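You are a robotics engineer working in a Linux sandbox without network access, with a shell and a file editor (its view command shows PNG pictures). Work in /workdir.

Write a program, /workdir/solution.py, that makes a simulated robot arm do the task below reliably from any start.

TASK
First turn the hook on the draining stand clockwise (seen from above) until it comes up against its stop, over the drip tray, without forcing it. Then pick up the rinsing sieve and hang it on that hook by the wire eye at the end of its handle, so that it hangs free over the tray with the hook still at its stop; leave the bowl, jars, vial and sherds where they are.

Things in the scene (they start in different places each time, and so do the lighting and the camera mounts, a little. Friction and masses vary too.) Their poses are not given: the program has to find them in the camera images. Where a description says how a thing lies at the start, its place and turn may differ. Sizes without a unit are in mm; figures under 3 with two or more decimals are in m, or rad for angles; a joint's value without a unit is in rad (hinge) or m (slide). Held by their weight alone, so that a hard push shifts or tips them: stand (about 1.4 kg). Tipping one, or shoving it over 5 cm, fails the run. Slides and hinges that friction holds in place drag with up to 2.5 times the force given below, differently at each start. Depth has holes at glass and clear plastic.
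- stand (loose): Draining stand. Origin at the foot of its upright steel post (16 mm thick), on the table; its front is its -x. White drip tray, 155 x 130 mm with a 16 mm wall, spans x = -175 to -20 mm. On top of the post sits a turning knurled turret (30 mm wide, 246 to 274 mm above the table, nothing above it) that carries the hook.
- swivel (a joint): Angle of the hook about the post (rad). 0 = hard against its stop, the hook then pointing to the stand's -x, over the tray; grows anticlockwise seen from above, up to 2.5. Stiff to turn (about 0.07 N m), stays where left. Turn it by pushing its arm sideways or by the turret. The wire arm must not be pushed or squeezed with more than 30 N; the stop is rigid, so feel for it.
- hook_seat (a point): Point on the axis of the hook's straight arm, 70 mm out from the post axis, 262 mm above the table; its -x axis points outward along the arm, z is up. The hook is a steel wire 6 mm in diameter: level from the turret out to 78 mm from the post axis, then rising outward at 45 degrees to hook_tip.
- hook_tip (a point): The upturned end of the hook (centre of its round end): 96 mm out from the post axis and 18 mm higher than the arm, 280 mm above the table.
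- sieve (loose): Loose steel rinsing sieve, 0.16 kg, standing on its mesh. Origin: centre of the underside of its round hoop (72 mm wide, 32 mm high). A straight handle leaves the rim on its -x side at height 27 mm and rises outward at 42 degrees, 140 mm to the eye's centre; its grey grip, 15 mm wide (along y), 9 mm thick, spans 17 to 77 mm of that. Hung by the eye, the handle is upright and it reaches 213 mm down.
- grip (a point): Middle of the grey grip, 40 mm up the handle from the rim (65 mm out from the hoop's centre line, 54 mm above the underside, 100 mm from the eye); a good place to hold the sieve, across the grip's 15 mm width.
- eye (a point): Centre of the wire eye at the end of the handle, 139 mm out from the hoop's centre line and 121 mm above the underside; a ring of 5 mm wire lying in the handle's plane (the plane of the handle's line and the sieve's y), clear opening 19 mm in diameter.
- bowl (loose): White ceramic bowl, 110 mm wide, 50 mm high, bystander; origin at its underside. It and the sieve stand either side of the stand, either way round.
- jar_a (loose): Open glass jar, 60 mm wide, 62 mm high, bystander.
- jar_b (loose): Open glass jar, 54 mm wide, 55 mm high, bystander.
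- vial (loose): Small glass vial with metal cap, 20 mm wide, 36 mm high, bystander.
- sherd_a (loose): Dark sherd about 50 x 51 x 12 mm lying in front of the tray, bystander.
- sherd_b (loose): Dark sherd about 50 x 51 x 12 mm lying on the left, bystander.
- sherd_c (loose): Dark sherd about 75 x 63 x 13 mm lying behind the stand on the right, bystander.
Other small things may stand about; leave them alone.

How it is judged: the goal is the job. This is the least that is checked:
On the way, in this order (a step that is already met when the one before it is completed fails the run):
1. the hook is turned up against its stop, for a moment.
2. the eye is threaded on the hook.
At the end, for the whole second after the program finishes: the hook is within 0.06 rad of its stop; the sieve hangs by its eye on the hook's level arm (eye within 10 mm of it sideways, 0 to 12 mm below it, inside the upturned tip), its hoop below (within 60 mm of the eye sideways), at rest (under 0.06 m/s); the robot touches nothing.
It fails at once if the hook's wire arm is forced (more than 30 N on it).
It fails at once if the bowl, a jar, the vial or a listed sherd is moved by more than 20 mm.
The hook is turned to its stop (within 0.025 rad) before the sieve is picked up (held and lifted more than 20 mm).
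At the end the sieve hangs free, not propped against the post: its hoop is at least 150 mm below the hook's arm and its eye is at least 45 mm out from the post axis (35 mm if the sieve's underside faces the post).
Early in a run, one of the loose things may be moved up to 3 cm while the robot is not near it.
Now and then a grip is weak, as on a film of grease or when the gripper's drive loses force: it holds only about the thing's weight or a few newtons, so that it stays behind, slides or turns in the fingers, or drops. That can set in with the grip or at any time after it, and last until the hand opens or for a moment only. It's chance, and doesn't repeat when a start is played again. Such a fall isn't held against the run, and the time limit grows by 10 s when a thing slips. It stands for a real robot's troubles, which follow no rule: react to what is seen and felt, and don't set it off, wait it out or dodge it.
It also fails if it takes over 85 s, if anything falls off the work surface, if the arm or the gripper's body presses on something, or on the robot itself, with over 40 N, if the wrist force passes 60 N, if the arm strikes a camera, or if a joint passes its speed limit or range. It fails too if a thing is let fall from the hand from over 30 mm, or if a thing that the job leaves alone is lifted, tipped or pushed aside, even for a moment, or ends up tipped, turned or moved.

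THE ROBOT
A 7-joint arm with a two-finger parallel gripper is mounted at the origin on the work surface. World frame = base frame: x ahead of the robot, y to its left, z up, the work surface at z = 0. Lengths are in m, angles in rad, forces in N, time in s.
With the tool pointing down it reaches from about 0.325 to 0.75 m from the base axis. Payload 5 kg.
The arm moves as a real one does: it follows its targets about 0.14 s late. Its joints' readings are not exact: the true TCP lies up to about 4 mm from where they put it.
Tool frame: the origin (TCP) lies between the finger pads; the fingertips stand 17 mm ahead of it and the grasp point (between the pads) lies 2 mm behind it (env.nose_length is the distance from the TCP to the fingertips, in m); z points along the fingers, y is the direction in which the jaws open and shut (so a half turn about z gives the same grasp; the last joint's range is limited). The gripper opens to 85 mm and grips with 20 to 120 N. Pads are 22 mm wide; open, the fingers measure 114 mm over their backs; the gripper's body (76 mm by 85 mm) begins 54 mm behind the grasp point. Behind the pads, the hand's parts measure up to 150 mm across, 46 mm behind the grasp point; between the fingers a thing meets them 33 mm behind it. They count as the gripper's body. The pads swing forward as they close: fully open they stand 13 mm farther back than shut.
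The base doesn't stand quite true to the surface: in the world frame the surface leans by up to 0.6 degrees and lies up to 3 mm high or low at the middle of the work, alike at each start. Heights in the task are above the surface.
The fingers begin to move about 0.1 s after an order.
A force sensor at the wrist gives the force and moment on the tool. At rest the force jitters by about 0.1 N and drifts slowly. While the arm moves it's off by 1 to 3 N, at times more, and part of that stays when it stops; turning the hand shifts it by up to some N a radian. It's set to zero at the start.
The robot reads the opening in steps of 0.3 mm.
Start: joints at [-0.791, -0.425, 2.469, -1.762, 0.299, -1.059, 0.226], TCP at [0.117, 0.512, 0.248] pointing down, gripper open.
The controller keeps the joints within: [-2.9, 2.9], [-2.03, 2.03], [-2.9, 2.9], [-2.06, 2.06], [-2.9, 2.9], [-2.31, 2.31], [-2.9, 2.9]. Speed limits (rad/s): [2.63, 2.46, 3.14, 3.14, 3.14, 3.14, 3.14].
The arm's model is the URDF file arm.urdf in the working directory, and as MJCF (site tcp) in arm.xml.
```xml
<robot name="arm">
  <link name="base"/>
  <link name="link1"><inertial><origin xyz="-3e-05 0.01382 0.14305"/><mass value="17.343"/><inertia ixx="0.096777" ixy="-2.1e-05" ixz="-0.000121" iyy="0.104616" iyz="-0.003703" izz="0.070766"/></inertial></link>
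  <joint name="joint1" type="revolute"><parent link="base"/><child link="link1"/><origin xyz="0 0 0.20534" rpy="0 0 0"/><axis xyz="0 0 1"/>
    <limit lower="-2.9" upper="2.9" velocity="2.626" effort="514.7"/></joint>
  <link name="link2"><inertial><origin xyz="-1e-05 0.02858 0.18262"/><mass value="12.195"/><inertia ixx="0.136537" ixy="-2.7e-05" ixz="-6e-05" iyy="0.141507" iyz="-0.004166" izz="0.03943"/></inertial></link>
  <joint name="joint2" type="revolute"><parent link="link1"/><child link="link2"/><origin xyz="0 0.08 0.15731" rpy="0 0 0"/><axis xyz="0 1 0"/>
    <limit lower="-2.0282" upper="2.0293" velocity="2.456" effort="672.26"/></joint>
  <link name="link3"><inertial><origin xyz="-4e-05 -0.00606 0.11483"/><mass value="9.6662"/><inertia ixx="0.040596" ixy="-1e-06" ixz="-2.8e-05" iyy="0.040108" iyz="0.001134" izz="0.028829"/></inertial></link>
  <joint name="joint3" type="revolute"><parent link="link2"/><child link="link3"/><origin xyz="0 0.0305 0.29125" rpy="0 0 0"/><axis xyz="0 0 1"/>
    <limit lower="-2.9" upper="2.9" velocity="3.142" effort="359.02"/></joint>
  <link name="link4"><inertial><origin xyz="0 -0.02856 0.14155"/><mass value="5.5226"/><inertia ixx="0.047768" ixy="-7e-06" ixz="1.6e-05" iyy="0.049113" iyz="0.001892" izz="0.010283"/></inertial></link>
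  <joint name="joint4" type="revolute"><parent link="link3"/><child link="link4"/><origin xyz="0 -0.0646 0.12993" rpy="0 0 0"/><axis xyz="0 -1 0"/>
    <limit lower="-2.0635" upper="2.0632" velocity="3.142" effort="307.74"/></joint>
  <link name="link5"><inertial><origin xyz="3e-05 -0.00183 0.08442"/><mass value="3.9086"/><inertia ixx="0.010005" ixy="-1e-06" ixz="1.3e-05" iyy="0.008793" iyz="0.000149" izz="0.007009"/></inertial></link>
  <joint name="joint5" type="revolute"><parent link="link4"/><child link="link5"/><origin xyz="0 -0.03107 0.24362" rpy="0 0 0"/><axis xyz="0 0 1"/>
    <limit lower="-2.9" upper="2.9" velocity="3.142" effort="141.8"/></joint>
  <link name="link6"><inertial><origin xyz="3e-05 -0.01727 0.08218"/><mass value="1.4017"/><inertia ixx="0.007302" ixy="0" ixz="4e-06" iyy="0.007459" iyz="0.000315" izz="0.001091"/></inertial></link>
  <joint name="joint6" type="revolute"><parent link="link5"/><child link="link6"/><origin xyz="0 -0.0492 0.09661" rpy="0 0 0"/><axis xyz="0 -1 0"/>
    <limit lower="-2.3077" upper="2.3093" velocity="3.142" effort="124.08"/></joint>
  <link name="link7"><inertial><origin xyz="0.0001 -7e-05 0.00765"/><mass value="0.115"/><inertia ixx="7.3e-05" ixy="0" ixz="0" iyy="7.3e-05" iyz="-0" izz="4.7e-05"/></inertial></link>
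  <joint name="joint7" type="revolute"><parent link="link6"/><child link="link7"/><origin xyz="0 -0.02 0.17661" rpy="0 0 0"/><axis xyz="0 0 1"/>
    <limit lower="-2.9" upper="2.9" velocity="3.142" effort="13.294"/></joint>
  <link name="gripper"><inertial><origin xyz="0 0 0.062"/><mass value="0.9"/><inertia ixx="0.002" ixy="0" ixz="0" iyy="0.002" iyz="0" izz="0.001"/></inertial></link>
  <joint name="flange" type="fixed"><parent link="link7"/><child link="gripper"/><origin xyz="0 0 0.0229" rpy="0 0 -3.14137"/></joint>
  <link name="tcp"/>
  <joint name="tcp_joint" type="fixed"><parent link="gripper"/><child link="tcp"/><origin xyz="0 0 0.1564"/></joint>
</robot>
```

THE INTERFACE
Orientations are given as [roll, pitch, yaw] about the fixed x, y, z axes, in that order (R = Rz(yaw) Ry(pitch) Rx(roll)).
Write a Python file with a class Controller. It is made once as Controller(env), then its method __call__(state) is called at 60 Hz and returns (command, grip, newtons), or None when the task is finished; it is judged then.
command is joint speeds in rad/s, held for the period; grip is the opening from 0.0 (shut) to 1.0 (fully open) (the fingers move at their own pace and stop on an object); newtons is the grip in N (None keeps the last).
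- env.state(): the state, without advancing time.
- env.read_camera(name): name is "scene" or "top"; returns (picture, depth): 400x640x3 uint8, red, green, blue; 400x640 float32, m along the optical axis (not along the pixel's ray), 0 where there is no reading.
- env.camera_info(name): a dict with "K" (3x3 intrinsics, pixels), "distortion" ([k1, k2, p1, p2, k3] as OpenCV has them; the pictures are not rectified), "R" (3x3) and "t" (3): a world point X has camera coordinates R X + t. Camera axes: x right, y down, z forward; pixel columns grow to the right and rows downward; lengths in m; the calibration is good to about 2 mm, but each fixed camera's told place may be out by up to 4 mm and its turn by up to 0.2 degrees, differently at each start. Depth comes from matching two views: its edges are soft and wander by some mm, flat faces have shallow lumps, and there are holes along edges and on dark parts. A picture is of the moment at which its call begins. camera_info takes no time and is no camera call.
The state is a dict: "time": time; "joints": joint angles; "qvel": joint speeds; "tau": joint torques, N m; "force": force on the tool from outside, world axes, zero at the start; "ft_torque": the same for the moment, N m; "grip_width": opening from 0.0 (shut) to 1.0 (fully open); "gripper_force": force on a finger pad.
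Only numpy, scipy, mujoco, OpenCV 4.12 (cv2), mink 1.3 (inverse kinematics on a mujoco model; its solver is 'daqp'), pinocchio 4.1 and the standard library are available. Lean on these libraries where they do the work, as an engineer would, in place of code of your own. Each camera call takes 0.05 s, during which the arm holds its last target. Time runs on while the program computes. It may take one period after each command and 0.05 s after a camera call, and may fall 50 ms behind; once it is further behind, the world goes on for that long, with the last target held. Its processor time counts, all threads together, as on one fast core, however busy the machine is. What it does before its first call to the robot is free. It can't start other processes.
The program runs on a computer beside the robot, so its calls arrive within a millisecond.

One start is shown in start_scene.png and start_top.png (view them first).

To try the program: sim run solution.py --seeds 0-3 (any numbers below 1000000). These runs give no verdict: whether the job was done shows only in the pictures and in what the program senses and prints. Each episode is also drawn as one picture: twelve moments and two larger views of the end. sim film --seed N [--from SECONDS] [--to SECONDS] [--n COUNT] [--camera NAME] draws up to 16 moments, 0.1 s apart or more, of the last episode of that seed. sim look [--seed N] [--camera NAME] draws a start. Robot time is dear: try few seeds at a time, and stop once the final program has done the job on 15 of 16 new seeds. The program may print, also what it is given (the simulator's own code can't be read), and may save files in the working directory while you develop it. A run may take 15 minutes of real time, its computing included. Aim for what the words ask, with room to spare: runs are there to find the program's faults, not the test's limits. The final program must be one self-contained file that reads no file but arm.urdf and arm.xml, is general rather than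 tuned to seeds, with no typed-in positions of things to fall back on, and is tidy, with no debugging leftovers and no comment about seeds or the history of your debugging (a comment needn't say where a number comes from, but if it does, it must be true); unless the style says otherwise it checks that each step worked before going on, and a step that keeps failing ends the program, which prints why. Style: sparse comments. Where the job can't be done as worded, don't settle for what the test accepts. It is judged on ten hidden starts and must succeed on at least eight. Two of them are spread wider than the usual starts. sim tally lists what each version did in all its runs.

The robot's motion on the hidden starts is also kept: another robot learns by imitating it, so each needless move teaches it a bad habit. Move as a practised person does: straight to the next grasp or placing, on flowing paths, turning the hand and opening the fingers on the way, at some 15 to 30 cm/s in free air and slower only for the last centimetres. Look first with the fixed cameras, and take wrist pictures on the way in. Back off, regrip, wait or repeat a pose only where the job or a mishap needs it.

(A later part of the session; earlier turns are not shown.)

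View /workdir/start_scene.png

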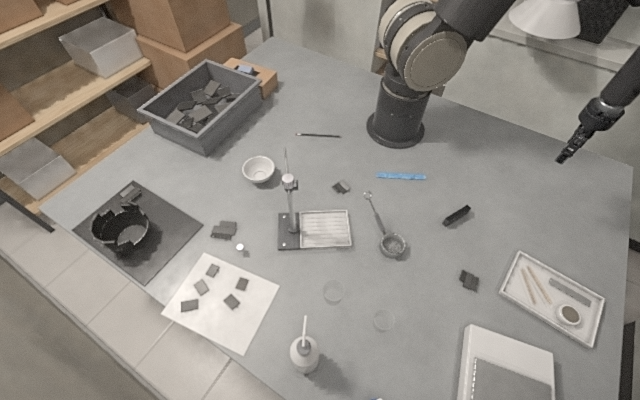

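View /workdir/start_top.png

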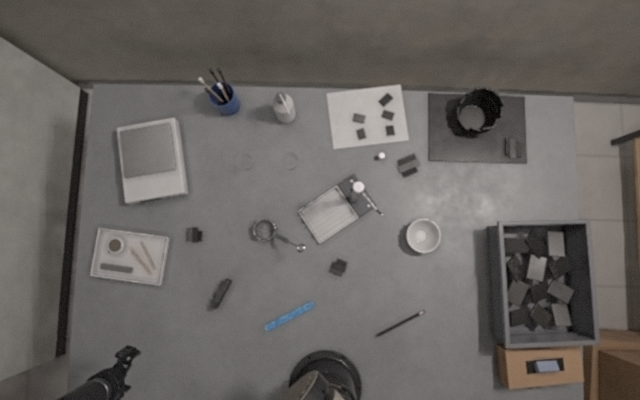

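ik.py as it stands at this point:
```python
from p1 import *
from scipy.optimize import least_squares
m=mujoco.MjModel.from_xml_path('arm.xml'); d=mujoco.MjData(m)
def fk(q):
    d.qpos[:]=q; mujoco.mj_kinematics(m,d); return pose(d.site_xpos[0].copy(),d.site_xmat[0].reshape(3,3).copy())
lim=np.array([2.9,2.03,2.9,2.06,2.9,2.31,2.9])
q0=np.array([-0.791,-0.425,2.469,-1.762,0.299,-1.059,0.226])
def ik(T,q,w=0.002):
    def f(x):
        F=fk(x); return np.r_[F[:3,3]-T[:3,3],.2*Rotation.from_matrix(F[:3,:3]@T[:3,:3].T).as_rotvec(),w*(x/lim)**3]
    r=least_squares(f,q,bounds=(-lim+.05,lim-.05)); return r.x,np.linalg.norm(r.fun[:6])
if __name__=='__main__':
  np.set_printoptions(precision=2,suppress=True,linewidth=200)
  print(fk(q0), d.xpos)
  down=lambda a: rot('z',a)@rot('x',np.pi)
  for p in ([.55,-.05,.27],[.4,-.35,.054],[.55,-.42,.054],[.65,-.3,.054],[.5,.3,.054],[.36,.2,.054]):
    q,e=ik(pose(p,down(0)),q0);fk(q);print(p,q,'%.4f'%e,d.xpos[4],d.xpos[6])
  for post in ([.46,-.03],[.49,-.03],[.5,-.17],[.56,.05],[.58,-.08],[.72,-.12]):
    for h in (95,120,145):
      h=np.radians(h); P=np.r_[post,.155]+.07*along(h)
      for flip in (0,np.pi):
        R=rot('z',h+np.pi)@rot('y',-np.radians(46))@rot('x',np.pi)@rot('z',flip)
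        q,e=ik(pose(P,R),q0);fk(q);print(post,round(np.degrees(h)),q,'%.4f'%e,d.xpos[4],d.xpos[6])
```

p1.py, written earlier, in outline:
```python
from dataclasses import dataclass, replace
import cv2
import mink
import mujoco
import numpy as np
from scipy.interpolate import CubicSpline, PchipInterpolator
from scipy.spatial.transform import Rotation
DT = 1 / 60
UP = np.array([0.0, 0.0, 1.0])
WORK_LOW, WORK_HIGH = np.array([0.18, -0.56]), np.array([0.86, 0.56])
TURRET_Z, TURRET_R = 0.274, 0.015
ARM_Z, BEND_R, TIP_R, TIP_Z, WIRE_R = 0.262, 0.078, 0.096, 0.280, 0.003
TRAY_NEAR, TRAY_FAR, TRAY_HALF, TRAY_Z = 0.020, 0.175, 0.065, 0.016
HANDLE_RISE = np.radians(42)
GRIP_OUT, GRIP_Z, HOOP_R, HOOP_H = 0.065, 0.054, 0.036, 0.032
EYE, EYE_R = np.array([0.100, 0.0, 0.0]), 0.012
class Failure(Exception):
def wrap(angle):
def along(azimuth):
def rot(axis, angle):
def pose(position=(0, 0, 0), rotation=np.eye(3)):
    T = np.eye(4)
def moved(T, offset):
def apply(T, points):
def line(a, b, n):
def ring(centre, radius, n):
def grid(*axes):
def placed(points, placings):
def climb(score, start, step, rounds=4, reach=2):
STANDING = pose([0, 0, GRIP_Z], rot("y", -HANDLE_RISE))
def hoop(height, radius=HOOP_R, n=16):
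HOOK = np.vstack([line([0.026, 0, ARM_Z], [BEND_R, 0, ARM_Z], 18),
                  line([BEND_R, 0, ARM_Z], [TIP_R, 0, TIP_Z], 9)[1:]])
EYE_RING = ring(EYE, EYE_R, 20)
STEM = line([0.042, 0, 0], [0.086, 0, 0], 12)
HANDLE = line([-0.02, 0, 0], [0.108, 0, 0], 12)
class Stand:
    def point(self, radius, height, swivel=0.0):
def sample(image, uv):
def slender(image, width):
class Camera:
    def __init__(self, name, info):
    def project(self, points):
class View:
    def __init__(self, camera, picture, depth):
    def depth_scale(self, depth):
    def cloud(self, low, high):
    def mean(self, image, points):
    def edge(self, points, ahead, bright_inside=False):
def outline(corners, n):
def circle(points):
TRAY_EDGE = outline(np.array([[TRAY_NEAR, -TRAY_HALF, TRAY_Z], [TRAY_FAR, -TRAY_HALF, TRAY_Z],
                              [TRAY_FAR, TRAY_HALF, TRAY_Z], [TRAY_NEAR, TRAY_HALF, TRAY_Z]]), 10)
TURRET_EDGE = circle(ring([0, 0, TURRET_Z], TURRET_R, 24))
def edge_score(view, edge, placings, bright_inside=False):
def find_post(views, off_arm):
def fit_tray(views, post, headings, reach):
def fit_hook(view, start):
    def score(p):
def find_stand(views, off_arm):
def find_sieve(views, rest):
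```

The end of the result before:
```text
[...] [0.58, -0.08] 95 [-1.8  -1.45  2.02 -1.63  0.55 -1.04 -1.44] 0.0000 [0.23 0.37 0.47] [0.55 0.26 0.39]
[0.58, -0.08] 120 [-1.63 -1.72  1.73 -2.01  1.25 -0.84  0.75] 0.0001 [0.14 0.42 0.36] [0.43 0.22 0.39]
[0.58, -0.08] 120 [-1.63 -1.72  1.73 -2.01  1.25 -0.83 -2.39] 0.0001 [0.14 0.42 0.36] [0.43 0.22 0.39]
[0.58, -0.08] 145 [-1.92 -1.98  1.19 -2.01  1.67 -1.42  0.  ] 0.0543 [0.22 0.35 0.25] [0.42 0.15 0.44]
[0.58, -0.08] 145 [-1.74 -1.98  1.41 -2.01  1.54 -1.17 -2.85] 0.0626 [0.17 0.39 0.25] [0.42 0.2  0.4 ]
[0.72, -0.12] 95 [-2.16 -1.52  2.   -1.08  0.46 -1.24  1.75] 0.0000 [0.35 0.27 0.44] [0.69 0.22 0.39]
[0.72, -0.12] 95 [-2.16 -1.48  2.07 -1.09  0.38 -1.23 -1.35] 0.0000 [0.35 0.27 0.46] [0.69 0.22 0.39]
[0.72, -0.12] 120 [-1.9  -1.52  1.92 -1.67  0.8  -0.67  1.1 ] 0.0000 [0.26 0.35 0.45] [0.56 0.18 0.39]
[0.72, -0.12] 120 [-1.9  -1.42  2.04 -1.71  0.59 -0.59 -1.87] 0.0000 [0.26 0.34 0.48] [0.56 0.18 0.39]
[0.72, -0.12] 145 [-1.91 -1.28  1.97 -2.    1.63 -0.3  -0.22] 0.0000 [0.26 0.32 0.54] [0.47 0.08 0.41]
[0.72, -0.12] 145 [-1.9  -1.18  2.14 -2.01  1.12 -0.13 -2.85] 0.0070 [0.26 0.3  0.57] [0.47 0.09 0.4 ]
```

```bash
cd /workdir; cat > ik2.py <<'E'
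from ik import *
np.set_printoptions(precision=2,suppress=True,linewidth=200)
rng=np.random.default_rng(0)
def branches(T):
    out={}
    for k in range(60):
        q,e=ik(T,rng.uniform(-lim+.1,lim-.1),w=0.001); fk(q)
        key=tuple(np.sign(q[[1,3,5]]).astype(int)); sc=e+1e-4*((q/lim)**6).sum()
        if d.xpos[4][2]>.3 and (key not in out or sc<out[key][0]): out[key]=(sc,q,e,d.xpos[4].copy())
    for k in sorted(out): print('  ',k,out[k][1],'%.4f'%out[k][2],out[k][3])
for post,h in (([.493,-.027],115),([.59,-.076],130),([.53,-.17],125)):
    h=np.radians(h); P=np.r_[post,.155]+.07*along(h)
    print(post,h); branches(pose(P,rot('z',h+np.pi)@rot('y',-np.radians(46))@rot('x',np.pi)))
print('down'); branches(pose([.36,0,.054],rot('x',np.pi)))
E
OMP_NUM_THREADS=1 python3 ik2.py
```

```text
[0.493, -0.027] 2.007128639793479
   (np.int64(-1), np.int64(-1), np.int64(-1)) [ 2.85 -1.21 -1.27 -2.01 -1.31 -2.13  2.84] 0.0732 [ 0.37 -0.21  0.46]
   (np.int64(-1), np.int64(-1), np.int64(1)) [-2.67 -0.78 -2.38 -1.65  2.12  1.69 -0.45] 0.0000 [0.36 0.01 0.63]
   (np.int64(-1), np.int64(1), np.int64(-1)) [-2.85 -1.25  0.91  2.01  1.68 -1.83 -2.85] 0.0610 [0.39 0.04 0.54]
   (np.int64(-1), np.int64(1), np.int64(1)) [-2.37 -0.6  -0.26  1.84 -0.8   1.   -0.92] 0.0000 [0.22 0.14 0.7 ]
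   (np.int64(1), np.int64(-1), np.int64(-1)) [ 1.27  1.41 -1.09 -1.65  0.49 -0.72  1.46] 0.0000 [0.04 0.41 0.49]
   (np.int64(1), np.int64(-1), np.int64(1)) [ 0.55  0.67 -0.03 -1.75  2.2   1.06 -0.86] 0.0000 [0.2  0.17 0.69]
   (np.int64(1), np.int64(1), np.int64(-1)) [ 1.2   1.51  1.37  1.53 -2.21 -1.21  0.85] 0.0000 [0.06 0.43 0.33]
   (np.int64(1), np.int64(1), np.int64(1)) [ 0.88  0.73  2.05  1.84 -0.18  0.55 -1.83] 0.0000 [0.1  0.34 0.64]
[0.59, -0.076] 2.2689280275926285
   (np.int64(-1), np.int64(-1), np.int64(-1)) [ 2.85 -1.36 -1.35 -2.01 -1.76 -2.23  2.42] 0.0250 [ 0.38 -0.21  0.39]
   (np.int64(-1), np.int64(-1), np.int64(1)) [-2.1  -0.61  2.85 -2.01  2.25  0.87 -0.77] 0.0005 [0.26 0.11 0.72]
   (np.int64(-1), np.int64(1), np.int64(-1)) [-2.85 -0.75  0.3   2.01  1.76 -1.02  2.57] 0.0175 [0.28 0.03 0.68]
   (np.int64(-1), np.int64(1), np.int64(1)) [-2.47 -0.55 -0.38  1.93 -1.02  0.66 -1.08] 0.0000 [0.22 0.11 0.71]
   (np.int64(1), np.int64(-1), np.int64(-1)) [ 1.07  1.41 -1.13 -1.67  0.82 -0.42  0.83] 0.0000 [0.12 0.4  0.49]
   (np.int64(1), np.int64(-1), np.int64(1)) [ 0.48  0.68 -0.22 -1.77  2.05  0.69 -1.07] 0.0000 [0.2  0.16 0.7 ]
   (np.int64(1), np.int64(1), np.int64(-1)) [ 1.02  1.4   1.44  1.6  -1.99 -0.93  0.34] 0.0000 [0.14 0.42 0.37]
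   (np.int64(1), np.int64(1), np.int64(1)) [ 0.41  0.59  2.39  1.91 -0.7   0.19 -1.75] 0.0000 [0.19 0.25 0.69]
[0.53, -0.17] 2.181661564992912
   (np.int64(-1), np.int64(-1), np.int64(-1)) [ 2.81 -1.25 -1.45 -2.01 -1.52 -2.26  2.6 ] 0.0289 [ 0.36 -0.23  0.43]
   (np.int64(-1), np.int64(-1), np.int64(1)) [ 2.84 -1.01 -1.66 -1.81  1.54  1.96 -0.81] 0.0000 [ 0.34 -0.23  0.53]
   (np.int64(-1), np.int64(1), np.int64(-1)) [ 2.79 -1.47  1.28  2.01  1.26 -1.99  2.64] 0.0283 [ 0.36 -0.23  0.47]
   (np.int64(-1), np.int64(1), np.int64(1)) [ 2.81 -1.11  1.03  1.79 -1.8   1.53 -0.76] 0.0000 [ 0.31 -0.19  0.6 ]
   (np.int64(1), np.int64(-1), np.int64(-1)) [ 0.97  1.39 -1.16 -1.82  1.13 -0.36  0.45] 0.0000 [0.16 0.38 0.5 ]
   (np.int64(1), np.int64(-1), np.int64(1)) [ 0.5   0.69 -0.45 -1.9   2.03  0.49 -1.01] 0.0000 [0.19 0.16 0.71]
   (np.int64(1), np.int64(1), np.int64(-1)) [ 0.92  1.32  1.45  1.78 -1.91 -0.83  0.1 ] 0.0000 [0.17 0.4  0.41]
   (np.int64(1), np.int64(1), np.int64(1)) [ 0.22  0.54  2.46  2.01 -1.32  0.15 -1.19] 0.0017 [0.21 0.21 0.7 ]
down
   (np.int64(-1), np.int64(-1), np.int64(-1)) [ 2.5  -1.35 -1.29 -2.01 -1.13 -1.73  1.44] 0.0257 [ 0.29 -0.33  0.4 ]
   (np.int64(-1), np.int64(-1), np.int64(1)) [-2.53 -0.7   2.85 -2.01 -2.85  0.73 -2.85] 0.0705 [0.31 0.01 0.7 ]
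   (np.int64(-1), np.int64(1), np.int64(-1)) [ 2.57 -1.15  1.07  2.01  1.92 -1.    1.2 ] 0.0243 [ 0.26 -0.26  0.59]
   (np.int64(-1), np.int64(1), np.int64(1)) [ 2.47 -1.29  1.15  1.78 -1.36  1.11 -2.14] 0.0000 [ 0.25 -0.31  0.53]
   (np.int64(1), np.int64(-1), np.int64(-1)) [ 0.66  1.16 -1.   -1.8   1.23 -0.96 -0.91] 0.0000 [0.24 0.28 0.58]
   (np.int64(1), np.int64(-1), np.int64(1)) [ 0.57  1.15 -1.07 -2.01 -1.92  1.    1.94] 0.0243 [0.26 0.26 0.59]
   (np.int64(1), np.int64(1), np.int64(-1)) [-0.55  0.68 -2.85  2.01  2.85 -0.74 -0.06] 0.0575 [0.3  0.02 0.7 ]
   (np.int64(1), np.int64(1), np.int64(1)) [0.64 1.35 1.29 2.01 1.13 1.73 1.7 ] 0.0257 [0.29 0.33 0.4 ]
```

```bash
cd /workdir; cat > p2.py <<'E'
from p1 import *
from scipy.interpolate import BSpline

# ---------------------------------------------------------------- arm

JOINT_RANGE = np.array([2.9, 2.03, 2.9, 2.06, 2.9, 2.31, 2.9]) - 0.07
JOINT_SPEED = 0.65 * np.array([2.63, 2.46, 3.14, 3.14, 3.14, 3.14, 3.14])
# Shoulder forward and elbow out to the left: this posture reaches closest to the base.
POSTURE = np.array([0.5, 0.9, -0.7, -1.4, 0.6, -1.0, 0.0])


def pointing_down(position, yaw):
    return pose(position, rot("z", yaw) @ rot("x", np.pi))


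class Arm:
    def __init__(self):
        self.model = mujoco.MjModel.from_xml_path("arm.xml")
        self.model.jnt_range[:] = JOINT_RANGE[:, None] * [-1, 1]
        self.model.jnt_range[6] = [-20, 20]  # the last joint's turn is chosen after solving
        self.data = mujoco.MjData(self.model)
        self.configuration = mink.Configuration(self.model)
        self.reach = mink.FrameTask("tcp", "site", 1.0, 0.3, lm_damping=0.3)
        self.posture = mink.PostureTask(self.model, 0.003 * np.array([0.3, 0.7, 1, 1.5, 0.5, 0.7, 0.01]))
        self.posture.set_target(POSTURE)
        self.limits = [mink.ConfigurationLimit(self.model)]

    def tcp(self, q):
        self.data.qpos[:] = q
        mujoco.mj_kinematics(self.model, self.data)
        return pose(self.data.site_xpos[0], self.data.site_xmat[0].reshape(3, 3))

    def solve(self, target, seed):
        """Joints for a tool pose, with the last joint within half a turn of the seed's; None if out of reach."""
        self.configuration.update(seed)
        self.reach.set_target(mink.SE3.from_matrix(target))
        for _ in range(30):
            step = mink.solve_ik(self.configuration, [self.reach, self.posture], 1.0, "daqp", 1e-5, limits=self.limits)
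            self.configuration.integrate_inplace(step, 1.0)
            if np.abs(step).max() < 2e-3:
                break
        q = self.configuration.q
        q[6] = seed[6] + wrap(q[6] - seed[6])
        error = self.reach.compute_error(self.configuration)
        self.dbg=_,error
        return q if np.linalg.norm(error[:3]) < 0.001 and np.linalg.norm(error[3:]) < 0.01 else None
E
cat > t2.py <<'E'
from p2 import *
import time
np.set_printoptions(precision=2,suppress=True,linewidth=200)
A=Arm(); q0=np.array([-0.791,-0.425,2.469,-1.762,0.299,-1.059,0.226])
def show(tag,T):
    t=time.time(); q=A.solve(T,POSTURE); t=time.time()-t
    if q is not None: A.tcp(q)
    print(tag,q,A.dbg[0],'%.1fms'%(t*1e3),'%.2f'%(1e3*np.linalg.norm(A.dbg[1][:3])),A.data.xpos[4]); return q
for p in ([.55,-.05,.27],[.42,-.1,.27],[.68,-.15,.27],[.4,-.35,.054],[.55,-.45,.054],[.65,-.35,.054],[.5,.3,.054],[.36,.2,.054],[.33,0,.2],[.3,0,.2],[.65,.35,.054]): show(p,pointing_down(p,0))
for post in ([.46,-.03],[.5,-.17],[.56,.05],[.58,-.08],[.72,-.12]):
    for h in (85,120,135,155):
      for tilt,z,r in ((18,.215,.164),(46,.155,.07)):
        P=np.r_[post,z]+r*along(np.radians(h))
        show((post,h,tilt),pose(P,rot('z',np.radians(h)+np.pi)@rot('y',-np.radians(tilt))@rot('x',np.pi)))
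for p in ([.5,-.08,.33],[.64,-.17,.33]):
  q1=A.solve(pointing_down(p,0),POSTURE)
  for s in np.linspace(0,1,11):
    T=A.tcp(q0+s*(q1-q0)); print(T[:3,3],T[:3,2],A.data.xpos[4])
E
OMP_NUM_THREADS=1 python3 t2.py
```

```text
[0.55, -0.05, 0.27] [ 0.26  0.78 -0.55 -1.1   0.39 -1.36 -0.24] 8 1.2ms 0.03 [0.25 0.12 0.69]
[0.42, -0.1, 0.27] [ 0.37  0.65 -0.81 -1.46  0.48 -1.23 -0.5 ] 9 0.8ms 0.01 [0.18 0.14 0.73]
[0.68, -0.15, 0.27] [-0.18  0.96  0.14 -0.52 -0.12 -1.66 -0.1 ] 21 1.5ms 0.23 [ 0.35 -0.02  0.6 ]
[0.4, -0.35, 0.054] [-0.31  1.08 -0.62 -1.35  0.69 -0.93 -1.1 ] 14 1.0ms 0.01 [ 0.35 -0.05  0.6 ]
[0.55, -0.45, 0.054] [-0.58  1.21 -0.11 -0.7   0.11 -1.24 -0.65] 15 1.1ms 0.11 [ 0.35 -0.17  0.52]
[0.65, -0.35, 0.054] [-0.45  1.24  0.13 -0.57 -0.12 -1.34 -0.38] 19 1.3ms 0.19 [ 0.38 -0.13  0.49]
[0.5, 0.3, 0.054] [ 0.86  1.09 -0.51 -1.2   0.54 -0.98  0.29] 9 0.7ms 0.02 [0.19 0.31 0.58]
[0.36, 0.2, 0.054] [ 1.07  1.03 -0.77 -1.7   0.94 -0.83 -0.15] 12 0.8ms 0.02 [0.11 0.33 0.62]
[0.33, 0, 0.2] [ 0.81  0.7  -0.99 -1.82  0.69 -1.01 -0.47] 12 0.8ms 0.03 [0.11 0.22 0.72]
[0.3, 0, 0.2] [ 0.88  0.68 -1.04 -1.89  0.71 -0.99 -0.49] 13 0.9ms 0.03 [0.08 0.22 0.72]
[0.65, 0.35, 0.054] [ 0.53  1.23  0.15 -0.58 -0.14 -1.33  0.61] 20 1.3ms 0.19 [0.32 0.24 0.49]
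([0.46, -0.03], 85, 18) [ 0.89  0.9  -0.67 -1.27  0.24 -1.26  1.95] 16 1.2ms 0.01 [0.15 0.27 0.66]
([0.46, -0.03], 85, 46) [ 0.96  1.21 -0.7  -1.33  0.   -1.22  2.15] 19 1.4ms 0.01 [0.17 0.35 0.55]
([0.46, -0.03], 120, 18) [ 1.29  0.85 -1.   -1.71  0.47 -0.92  1.25] 15 1.1ms 0.02 [0.   0.29 0.68]
([0.46, -0.03], 120, 46) [ 1.39  1.37 -1.06 -1.82  0.51 -0.59  1.4 ] 17 1.2ms 0.03 [-0.    0.41  0.5 ]
([0.46, -0.03], 135, 18) [ 1.41  0.84 -1.13 -1.88  0.62 -0.81  0.84] 12 0.8ms 0.03 [-0.04  0.28  0.69]
([0.46, -0.03], 135, 46) [ 1.46  1.4  -1.14 -1.99  1.02 -0.39  0.73] 7 0.6ms 0.05 [-0.04  0.41  0.49]
([0.46, -0.03], 155, 18) None 29 1.9ms 6.86 [-0.04  0.41  0.49]
([0.46, -0.03], 155, 46) None 8 0.6ms 38.58 [-0.04  0.41  0.49]
([0.5, -0.17], 85, 18) [ 0.64  0.91 -0.7  -1.3   0.25 -1.16  1.68] 16 1.1ms 0.01 [0.21 0.23 0.66]
([0.5, -0.17], 85, 46) [ 0.74  1.24 -0.78 -1.4  -0.   -0.99  1.95] 19 1.3ms 0.00 [0.24 0.31 0.54]
([0.5, -0.17], 120, 18) [ 0.93  0.84 -1.03 -1.74  0.56 -0.83  0.81] 13 0.9ms 0.02 [0.1  0.27 0.68]
([0.5, -0.17], 120, 46) [ 1.03  1.37 -1.1  -1.86  0.86 -0.34  0.8 ] 11 0.8ms 0.03 [0.14 0.38 0.5 ]
([0.5, -0.17], 135, 18) [ 0.94  0.79 -1.12 -1.87  0.73 -0.74  0.32] 6 0.5ms 0.03 [0.09 0.26 0.7 ]
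([0.5, -0.17], 135, 46) None 29 1.9ms 4.94 [0.09 0.26 0.7 ]
([0.5, -0.17], 155, 18) [ 0.76  0.69 -1.16 -1.97  0.91 -0.72 -0.43] 13 0.9ms 0.04 [0.1  0.21 0.73]
([0.5, -0.17], 155, 46) None 9 0.7ms 34.38 [0.1  0.21 0.73]
([0.56, 0.05], 85, 18) [ 0.69  1.02 -0.31 -0.8   0.   -1.52  2.15] 20 1.3ms 0.09 [0.24 0.26 0.6 ]
([0.56, 0.05], 85, 46) [ 0.75  1.28 -0.38 -0.81 -0.26 -1.59  2.26] 21 1.4ms 0.09 [0.26 0.31 0.51]
([0.56, 0.05], 120, 18) [ 1.08  0.89 -0.75 -1.36  0.28 -1.07  1.46] 15 1.0ms 0.00 [0.09 0.29 0.66]
([0.56, 0.05], 120, 46) [ 1.21  1.28 -0.87 -1.49  0.07 -0.77  1.76] 20 1.5ms 0.01 [0.07 0.39 0.53]
([0.56, 0.05], 135, 18) [ 1.2   0.86 -0.9  -1.56  0.42 -0.91  1.08] 14 1.1ms 0.01 [0.04 0.29 0.68]
([0.56, 0.05], 135, 46) [ 1.34  1.37 -1.05 -1.69  0.49 -0.48  1.25] 17 1.3ms 0.02 [0.02 0.41 0.5 ]
([0.56, 0.05], 155, 18) [ 1.26  0.82 -1.04 -1.76  0.65 -0.77  0.45] 6 0.5ms 0.03 [0.01 0.28 0.69]
([0.56, 0.05], 155, 46) [ 1.31  1.19 -1.01 -1.91  1.22 -0.14  0.13] 17 1.3ms 0.04 [0.02 0.38 0.57]
([0.58, -0.08], 85, 18) [ 0.56  0.98 -0.44 -0.94  0.07 -1.38  1.92] 18 1.3ms 0.05 [0.26 0.22 0.62]
([0.58, -0.08], 85, 46) [ 0.65  1.26 -0.53 -1.01 -0.21 -1.32  2.11] 20 1.5ms 0.05 [0.28 0.28 0.52]
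([0.58, -0.08], 120, 18) [ 0.9   0.87 -0.84 -1.48  0.37 -0.95  1.14] 15 1.1ms 0.01 [0.13 0.27 0.67]
([0.58, -0.08], 120, 46) [ 1.05  1.35 -1.01 -1.62  0.36 -0.52  1.37] 19 1.4ms 0.02 [0.13 0.38 0.51]
([0.58, -0.08], 135, 18) [ 0.97  0.84 -0.96 -1.65  0.54 -0.82  0.69] 12 1.0ms 0.02 [0.1  0.27 0.68]
([0.58, -0.08], 135, 46) [ 1.08  1.33 -1.07 -1.78  0.89 -0.28  0.64] 7 0.6ms 0.03 [0.11 0.39 0.52]
([0.58, -0.08], 155, 18) [ 0.91  0.76 -1.04 -1.8   0.76 -0.73  0.01] 11 0.9ms 0.03 [0.09 0.25 0.71]
([0.58, -0.08], 155, 46) None 29 2.1ms 8.85 [0.09 0.25 0.71]
([0.72, -0.12], 85, 18) [ 0.09  1.48 -1.39  0.17  1.11 -1.78  1.87] 12 1.0ms 0.68 [0.4  0.14 0.46]
([0.72, -0.12], 85, 46) [ 0.22  1.7  -1.28  0.02  0.52 -1.71  1.89] 9 0.8ms 0.49 [0.4  0.18 0.37]
([0.72, -0.12], 120, 18) [ 0.53  0.95 -0.56 -1.09  0.17 -1.08  1.18] 16 1.2ms 0.03 [0.25 0.21 0.64]
([0.72, -0.12], 120, 46) [ 0.71  1.29 -0.8  -1.29 -0.07 -0.6   1.56] 22 1.7ms 0.01 [0.26 0.3  0.52]
([0.72, -0.12], 135, 18) [ 0.58  0.9  -0.7  -1.28  0.35 -0.92  0.74] 14 1.1ms 0.01 [0.22 0.22 0.66]
([0.72, -0.12], 135, 46) [ 0.77  1.32 -0.96 -1.46  0.49 -0.3   0.88] 17 1.3ms 0.01 [0.23 0.33 0.52]
([0.72, -0.12], 155, 18) [ 0.53  0.83 -0.79 -1.44  0.59 -0.82  0.09] 7 0.6ms 0.01 [0.21 0.2  0.68]
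([0.72, -0.12], 155, 46) [ 0.47  0.91 -0.6  -1.65  1.21  0.   -0.54] 29 2.0ms 0.06 [0.25 0.19 0.65]
[0.12 0.51 0.25] [ 0. -0. -1.] [0.02 0.21 0.76]
[0.18 0.53 0.34] [-0.    0.18 -0.98] [0.03 0.16 0.78]
[0.25 0.53 0.41] [ 0.    0.32 -0.95] [0.05 0.12 0.79]
[0.32 0.49 0.45] [ 0.01  0.43 -0.9 ] [0.07 0.09 0.79]
[0.4  0.43 0.47] [ 0.02  0.5  -0.86] [0.09 0.06 0.78]
[0.46 0.36 0.46] [ 0.04  0.53 -0.85] [0.12 0.04 0.77]
[0.51 0.28 0.42] [ 0.06  0.51 -0.86] [0.14 0.04 0.76]
[0.53 0.19 0.38] [ 0.07  0.45 -0.89] [0.16 0.04 0.75]
[0.54 0.1  0.34] [ 0.06  0.34 -0.94] [0.18 0.05 0.74]
[0.52 0.   0.32] [ 0.03  0.19 -0.98] [0.19 0.08 0.73]
[ 0.5  -0.08  0.33] [ 0. -0. -1.] [0.21 0.11 0.72]
[0.12 0.51 0.25] [ 0. -0. -1.] [0.02 0.21 0.76]
[0.18 0.55 0.35] [-0.    0.2  -0.98] [0.05 0.16 0.78]
[0.26 0.55 0.45] [ 0.01  0.37 -0.93] [0.08 0.11 0.79]
[0.36 0.51 0.52] [ 0.05  0.49 -0.87] [0.11 0.07 0.79]
[0.46 0.44 0.56] [ 0.1   0.55 -0.83] [0.14 0.04 0.78]
[0.55 0.34 0.55] [ 0.15  0.57 -0.81] [0.18 0.01 0.76]
[0.62 0.24 0.52] [ 0.18  0.54 -0.82] [ 0.21 -0.01  0.74]
[0.66 0.13 0.46] [ 0.2   0.46 -0.86] [ 0.24 -0.02  0.72]
[0.68 0.02 0.4 ] [ 0.17  0.34 -0.92] [ 0.27 -0.03  0.69]
[ 0.66 -0.08  0.36] [ 0.1   0.19 -0.98] [ 0.3  -0.02  0.66]
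[ 0.64 -0.17  0.33] [ 0. -0. -1.] [ 0.33 -0.01  0.63]
```

```bash
cd /workdir; cat > c1.py <<'E'

    def gap(self, a, b):
        """Distance and angle between the tool poses of two joint vectors."""
        A, B = self.tcp(a), self.tcp(b)
        return np.linalg.norm(A[:3, 3] - B[:3, 3]), Rotation.from_matrix(A[:3, :3].T @ B[:3, :3]).magnitude()

    def chain(self, targets, seed):
        solutions = []
        for target in targets:
            seed = self.solve(target, seed)
            if seed is None:
                return None
            solutions.append(seed)
        return np.array(solutions)

    def route(self, keys, speed, slow_start=0.0, slow_end=0.0, crawl=0.04):
        """Joint targets, one per tick, along a smooth curve guided by the key joint vectors.

        The tool keeps to the crawl speed over the first slow_start and the last slow_end metres."""
        keys = np.array(keys)
        degree = min(2, len(keys) - 1)
        knots = np.pad(np.linspace(0, 1, len(keys) - degree + 1), degree, "edge")
        qs = BSpline(knots, keys, degree)(np.linspace(0, 1, 16 * len(keys)))
        tools = np.array([self.tcp(q) for q in qs])
        dp, dq = np.diff(tools[:, :3, 3], axis=0), np.diff(qs, axis=0)
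        turn = Rotation.from_matrix(tools[1:, :3, :3] @ tools[:-1, :3, :3].transpose(0, 2, 1)).as_rotvec()
        steps = np.hstack([dp, 0.1 * turn, 0.05 * dq])
        ds, length = np.linalg.norm(steps, axis=1) + 1e-9, np.linalg.norm(dp, axis=1)

        done = np.cumsum(length) - length / 2
        limit = np.full(len(ds), speed)
        for zone, distance in ((slow_start, done), (slow_end, length.sum() - done)):
            if zone:
                limit = np.minimum(limit, crawl + 4 * np.maximum(distance - zone, 0))
        least = np.max([length / limit, np.linalg.norm(turn, axis=1) / TURN_SPEED,
                        (np.abs(dq) / JOINT_SPEED).max(1)], 0) + 1e-9
        bend = np.linalg.norm(np.diff(steps / ds[:, None], axis=0), axis=1) / ds[1:] + 1e-9
        v = np.pad(np.min([(ds / least)[1:], (ds / least)[:-1], np.sqrt(ACCELERATION / bend)], 0), 1)
        for i in range(len(ds)):
            v[i + 1] = min(v[i + 1], np.sqrt(v[i] ** 2 + 2 * ACCELERATION * ds[i]))
        for i in reversed(range(len(ds))):
            v[i] = min(v[i], np.sqrt(v[i + 1] ** 2 + 2 * ACCELERATION * ds[i]))
        times = np.append(0, np.cumsum(2 * ds / (v[1:] + v[:-1])))
        ticks = PchipInterpolator(times, qs)(np.minimum(np.arange(0, times[-1] + DT, DT), times[-1]))
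        return uniform_filter1d(np.pad(ticks, ((2, 2), (0, 0)), "edge"), 5, 0, mode="nearest")


TURN_SPEED, ACCELERATION = 1.6, 0.9
PUSH_R, FINGER_HALF = 0.068, 0.011


class Controller:
    def __init__(self, env):
        self.env, self.arm = env, Arm()
        self.cameras = [Camera(name, env.camera_info(name)) for name in ("scene", "top")]
        self.state = env.state()
        self.target = self.state["joints"].copy()
        self.queue = deque()
        self.opening, self.squeeze = 1.0, 20.0
        self.task = self.run()

    def __call__(self, state):
        self.state = state
        try:
            next(self.task)
        except StopIteration:
            return None
        except Failure as reason:
            print(f"Giving up: {reason}")
            return None
        goal = self.queue.popleft() if self.queue else self.target
        command = np.clip((goal - self.target) / DT, -1.25 * JOINT_SPEED, 1.25 * JOINT_SPEED)
        self.target = self.target + command * DT
        return command, self.opening, self.squeeze

    def pause(self, seconds):
        for _ in range(round(seconds / DT)):
            yield

    def finish(self, ticks_left=0):
        while len(self.queue) > ticks_left:
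            yield

    def go(self, keys, speed=0.28, **slow):
        self.queue = deque(self.arm.route([self.target, *keys], speed, **slow))

    def tool(self):
        return self.arm.tcp(self.state["joints"])

    def look(self):
        views = []
        for camera in self.cameras:
            views.append(View(camera, *self.env.read_camera(camera.name)))
            yield
        return views

    def run(self):
        views = yield from self.look()
        stand = find_stand(views, lambda p: np.hypot(p[:, 0], p[:, 1]) > .25)
        print(stand)
        z = ARM_Z + 0.005
        yaw = stand.heading - np.pi / 2
        clear = stand.swivel + 0.45
        arc = np.linspace(clear, 0.32, 8)
        keys = self.arm.chain([pointing_down(stand.point(PUSH_R, z + h, clear), yaw) for h in (0.09, 0.03)]
                              + [pointing_down(stand.point(PUSH_R, z, a), yaw) for a in arc], POSTURE)
        self.go(keys, slow_end=0.1, crawl=0.09)
        self.opening = 0.0
        yield from self.finish()
        self.mark('creep')
        keys = self.arm.chain([pointing_down(stand.point(PUSH_R, z) + d * along(stand.heading + np.pi / 2), yaw) for d in (0.014, 0.005)], keys[-1])
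        self.go(keys, 0.015)
        yield from self.finish()
        yield from self.pause(0.4)
        self.mark('back')
        views = yield from self.look()
        for v, (h, _) in zip(views, find_stand.dbg[1]): pass
        sieve, q = find_sieve(views, STANDING)
        print(sieve, q)
        az = np.arctan2(sieve[1, 0], sieve[0, 0])
        here = self.arm.tcp(self.target)
        side = 0.015 * along(stand.heading + np.pi / 2)
        k1 = self.arm.chain([moved(here, side), moved(here, side + 0.09 * UP)], self.target)
        grasp = pointing_down(sieve[:3, 3] - 0.002 * UP, az)
        k2 = self.arm.chain([moved(grasp, h * UP) for h in (0.28, 0.12, 0)], k1[-1])
        if abs(k2[0, 6]) > 1.5: 
            k2[:, 6] -= np.pi * np.sign(k2[0, 6])
        self.go([*k1, *k2], slow_end=0.01)
        yield from self.pause(0.6)
        self.opening = 0.6
        yield from self.finish(50)
        views = yield from self.look()
        yield from self.finish()
        self.mark('close')
        self.opening, self.squeeze = 0.0, 60.0
        yield from self.pause(0.8)
        held = np.linalg.inv(self.arm.tcp(self.target)) @ sieve
        def tool_at(r, z, rise):
            R = rot("z", stand.heading + np.pi) @ rot("y", -np.radians(rise))
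            return pose(stand.point(r, z) - R @ EYE, R) @ np.linalg.inv(held)
        here = self.arm.tcp(self.target)
        k = self.arm.chain([moved(here, 0.32 * UP), moved(tool_at(0.15, 0.32, 55), .1*UP), tool_at(0.117, 0.301, 60)], self.target)
        k[1:, 6] = wrap(k[1:, 6]); print(k)
        self.mark('carry')
        self.go(k, slow_end=0.01)
        yield from self.finish()
        yield from self.pause(0.3)
        self.mark('look')
        views = yield from self.look()
        self.note = dict(stand=(stand.post,stand.heading), held=held)
E
cat > tail.py <<'E'

import pickle, time as _t
_C = Controller
class _Env:
    def __init__(s, env, owner): s.e, s.o = env, owner
    def __getattr__(s, k): return getattr(s.e, k)
    def read_camera(s, n):
        st = s.e.state(); r = s.e.read_camera(n); s.o.shots.append((n, st, r)); return r
class Controller(_C):
    def __init__(s, env):
        s.shots, s.log, s.marks, s.note = [], [], [], {}
        np.set_printoptions(precision=4, suppress=True, linewidth=200)
        super().__init__(_Env(env, s))
        s.info = {n: env.camera_info(n) for n in ('scene', 'top')}
    def mark(s, m): s.marks.append((s.state['time'], m))
    def __call__(s, st):
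        try: r = super().__call__(st)
        except Exception:
            import traceback; print(traceback.format_exc()); r = None
        s.log.append(dict(st, target=s.target.copy(), opening=s.opening))
        if r is None:
            name = 'L%05d' % (abs(s.info['top']['t'][0] + s.info['scene']['t'][1] * 7) * 1e7 % 1e5)
            print('log', name, s.marks)
            pickle.dump(dict(shots=s.shots, log=s.log, info=s.info, marks=s.marks, note=s.note), open(f'logs/{name}.p', 'wb'))
        return r
E
mkdir -p logs
(cat p1.py; echo "from collections import deque; from scipy.ndimage import uniform_filter1d"; tail -n +2 p2.py; cat c1.py tail.py) > dev.py; sim run dev.py --seeds 1-1 --film
```

```text
seed 1: ran (17.83 s, 0.08 s of it while the program computed)
  peaks (forces smoothed over 0.04 s; joint_speed as a share of its limit): {'wrist_N': 6.35, 'joint_speed': 0.42}
  printed:
    Stand(post=array([ 0.6783, -0.0938]), heading=np.float64(2.352499999999999), swivel=np.float64(1.2925))
    [[ 0.3304 -0.8957 -0.2975  0.5347]
     [ 0.6656  0.4447 -0.5993  0.2343]
     [ 0.6691  0.      0.7431  0.054 ]
     [ 0.      0.      0.      1.    ]] (np.float32(2.1244915), np.float64(3.99168010191222))
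    [[ 0.6286  0.7238 -0.3275 -0.7859  0.2155 -1.6565 -0.7121]
     [ 0.707   0.6707 -0.712  -1.2255  0.2503 -1.241   0.8654]
     [ 0.7191  0.878  -0.7772 -1.4005  0.4019 -0.8821  0.7649]]
    log L54266 [(6.7833, 'creep'), (8.45, 'back'), (12.1, 'close'), (12.9, 'carry'), (16.4, 'look')]
seed 1 drawn, picture: /workdir/pics/film_13_1.png
1 run
```

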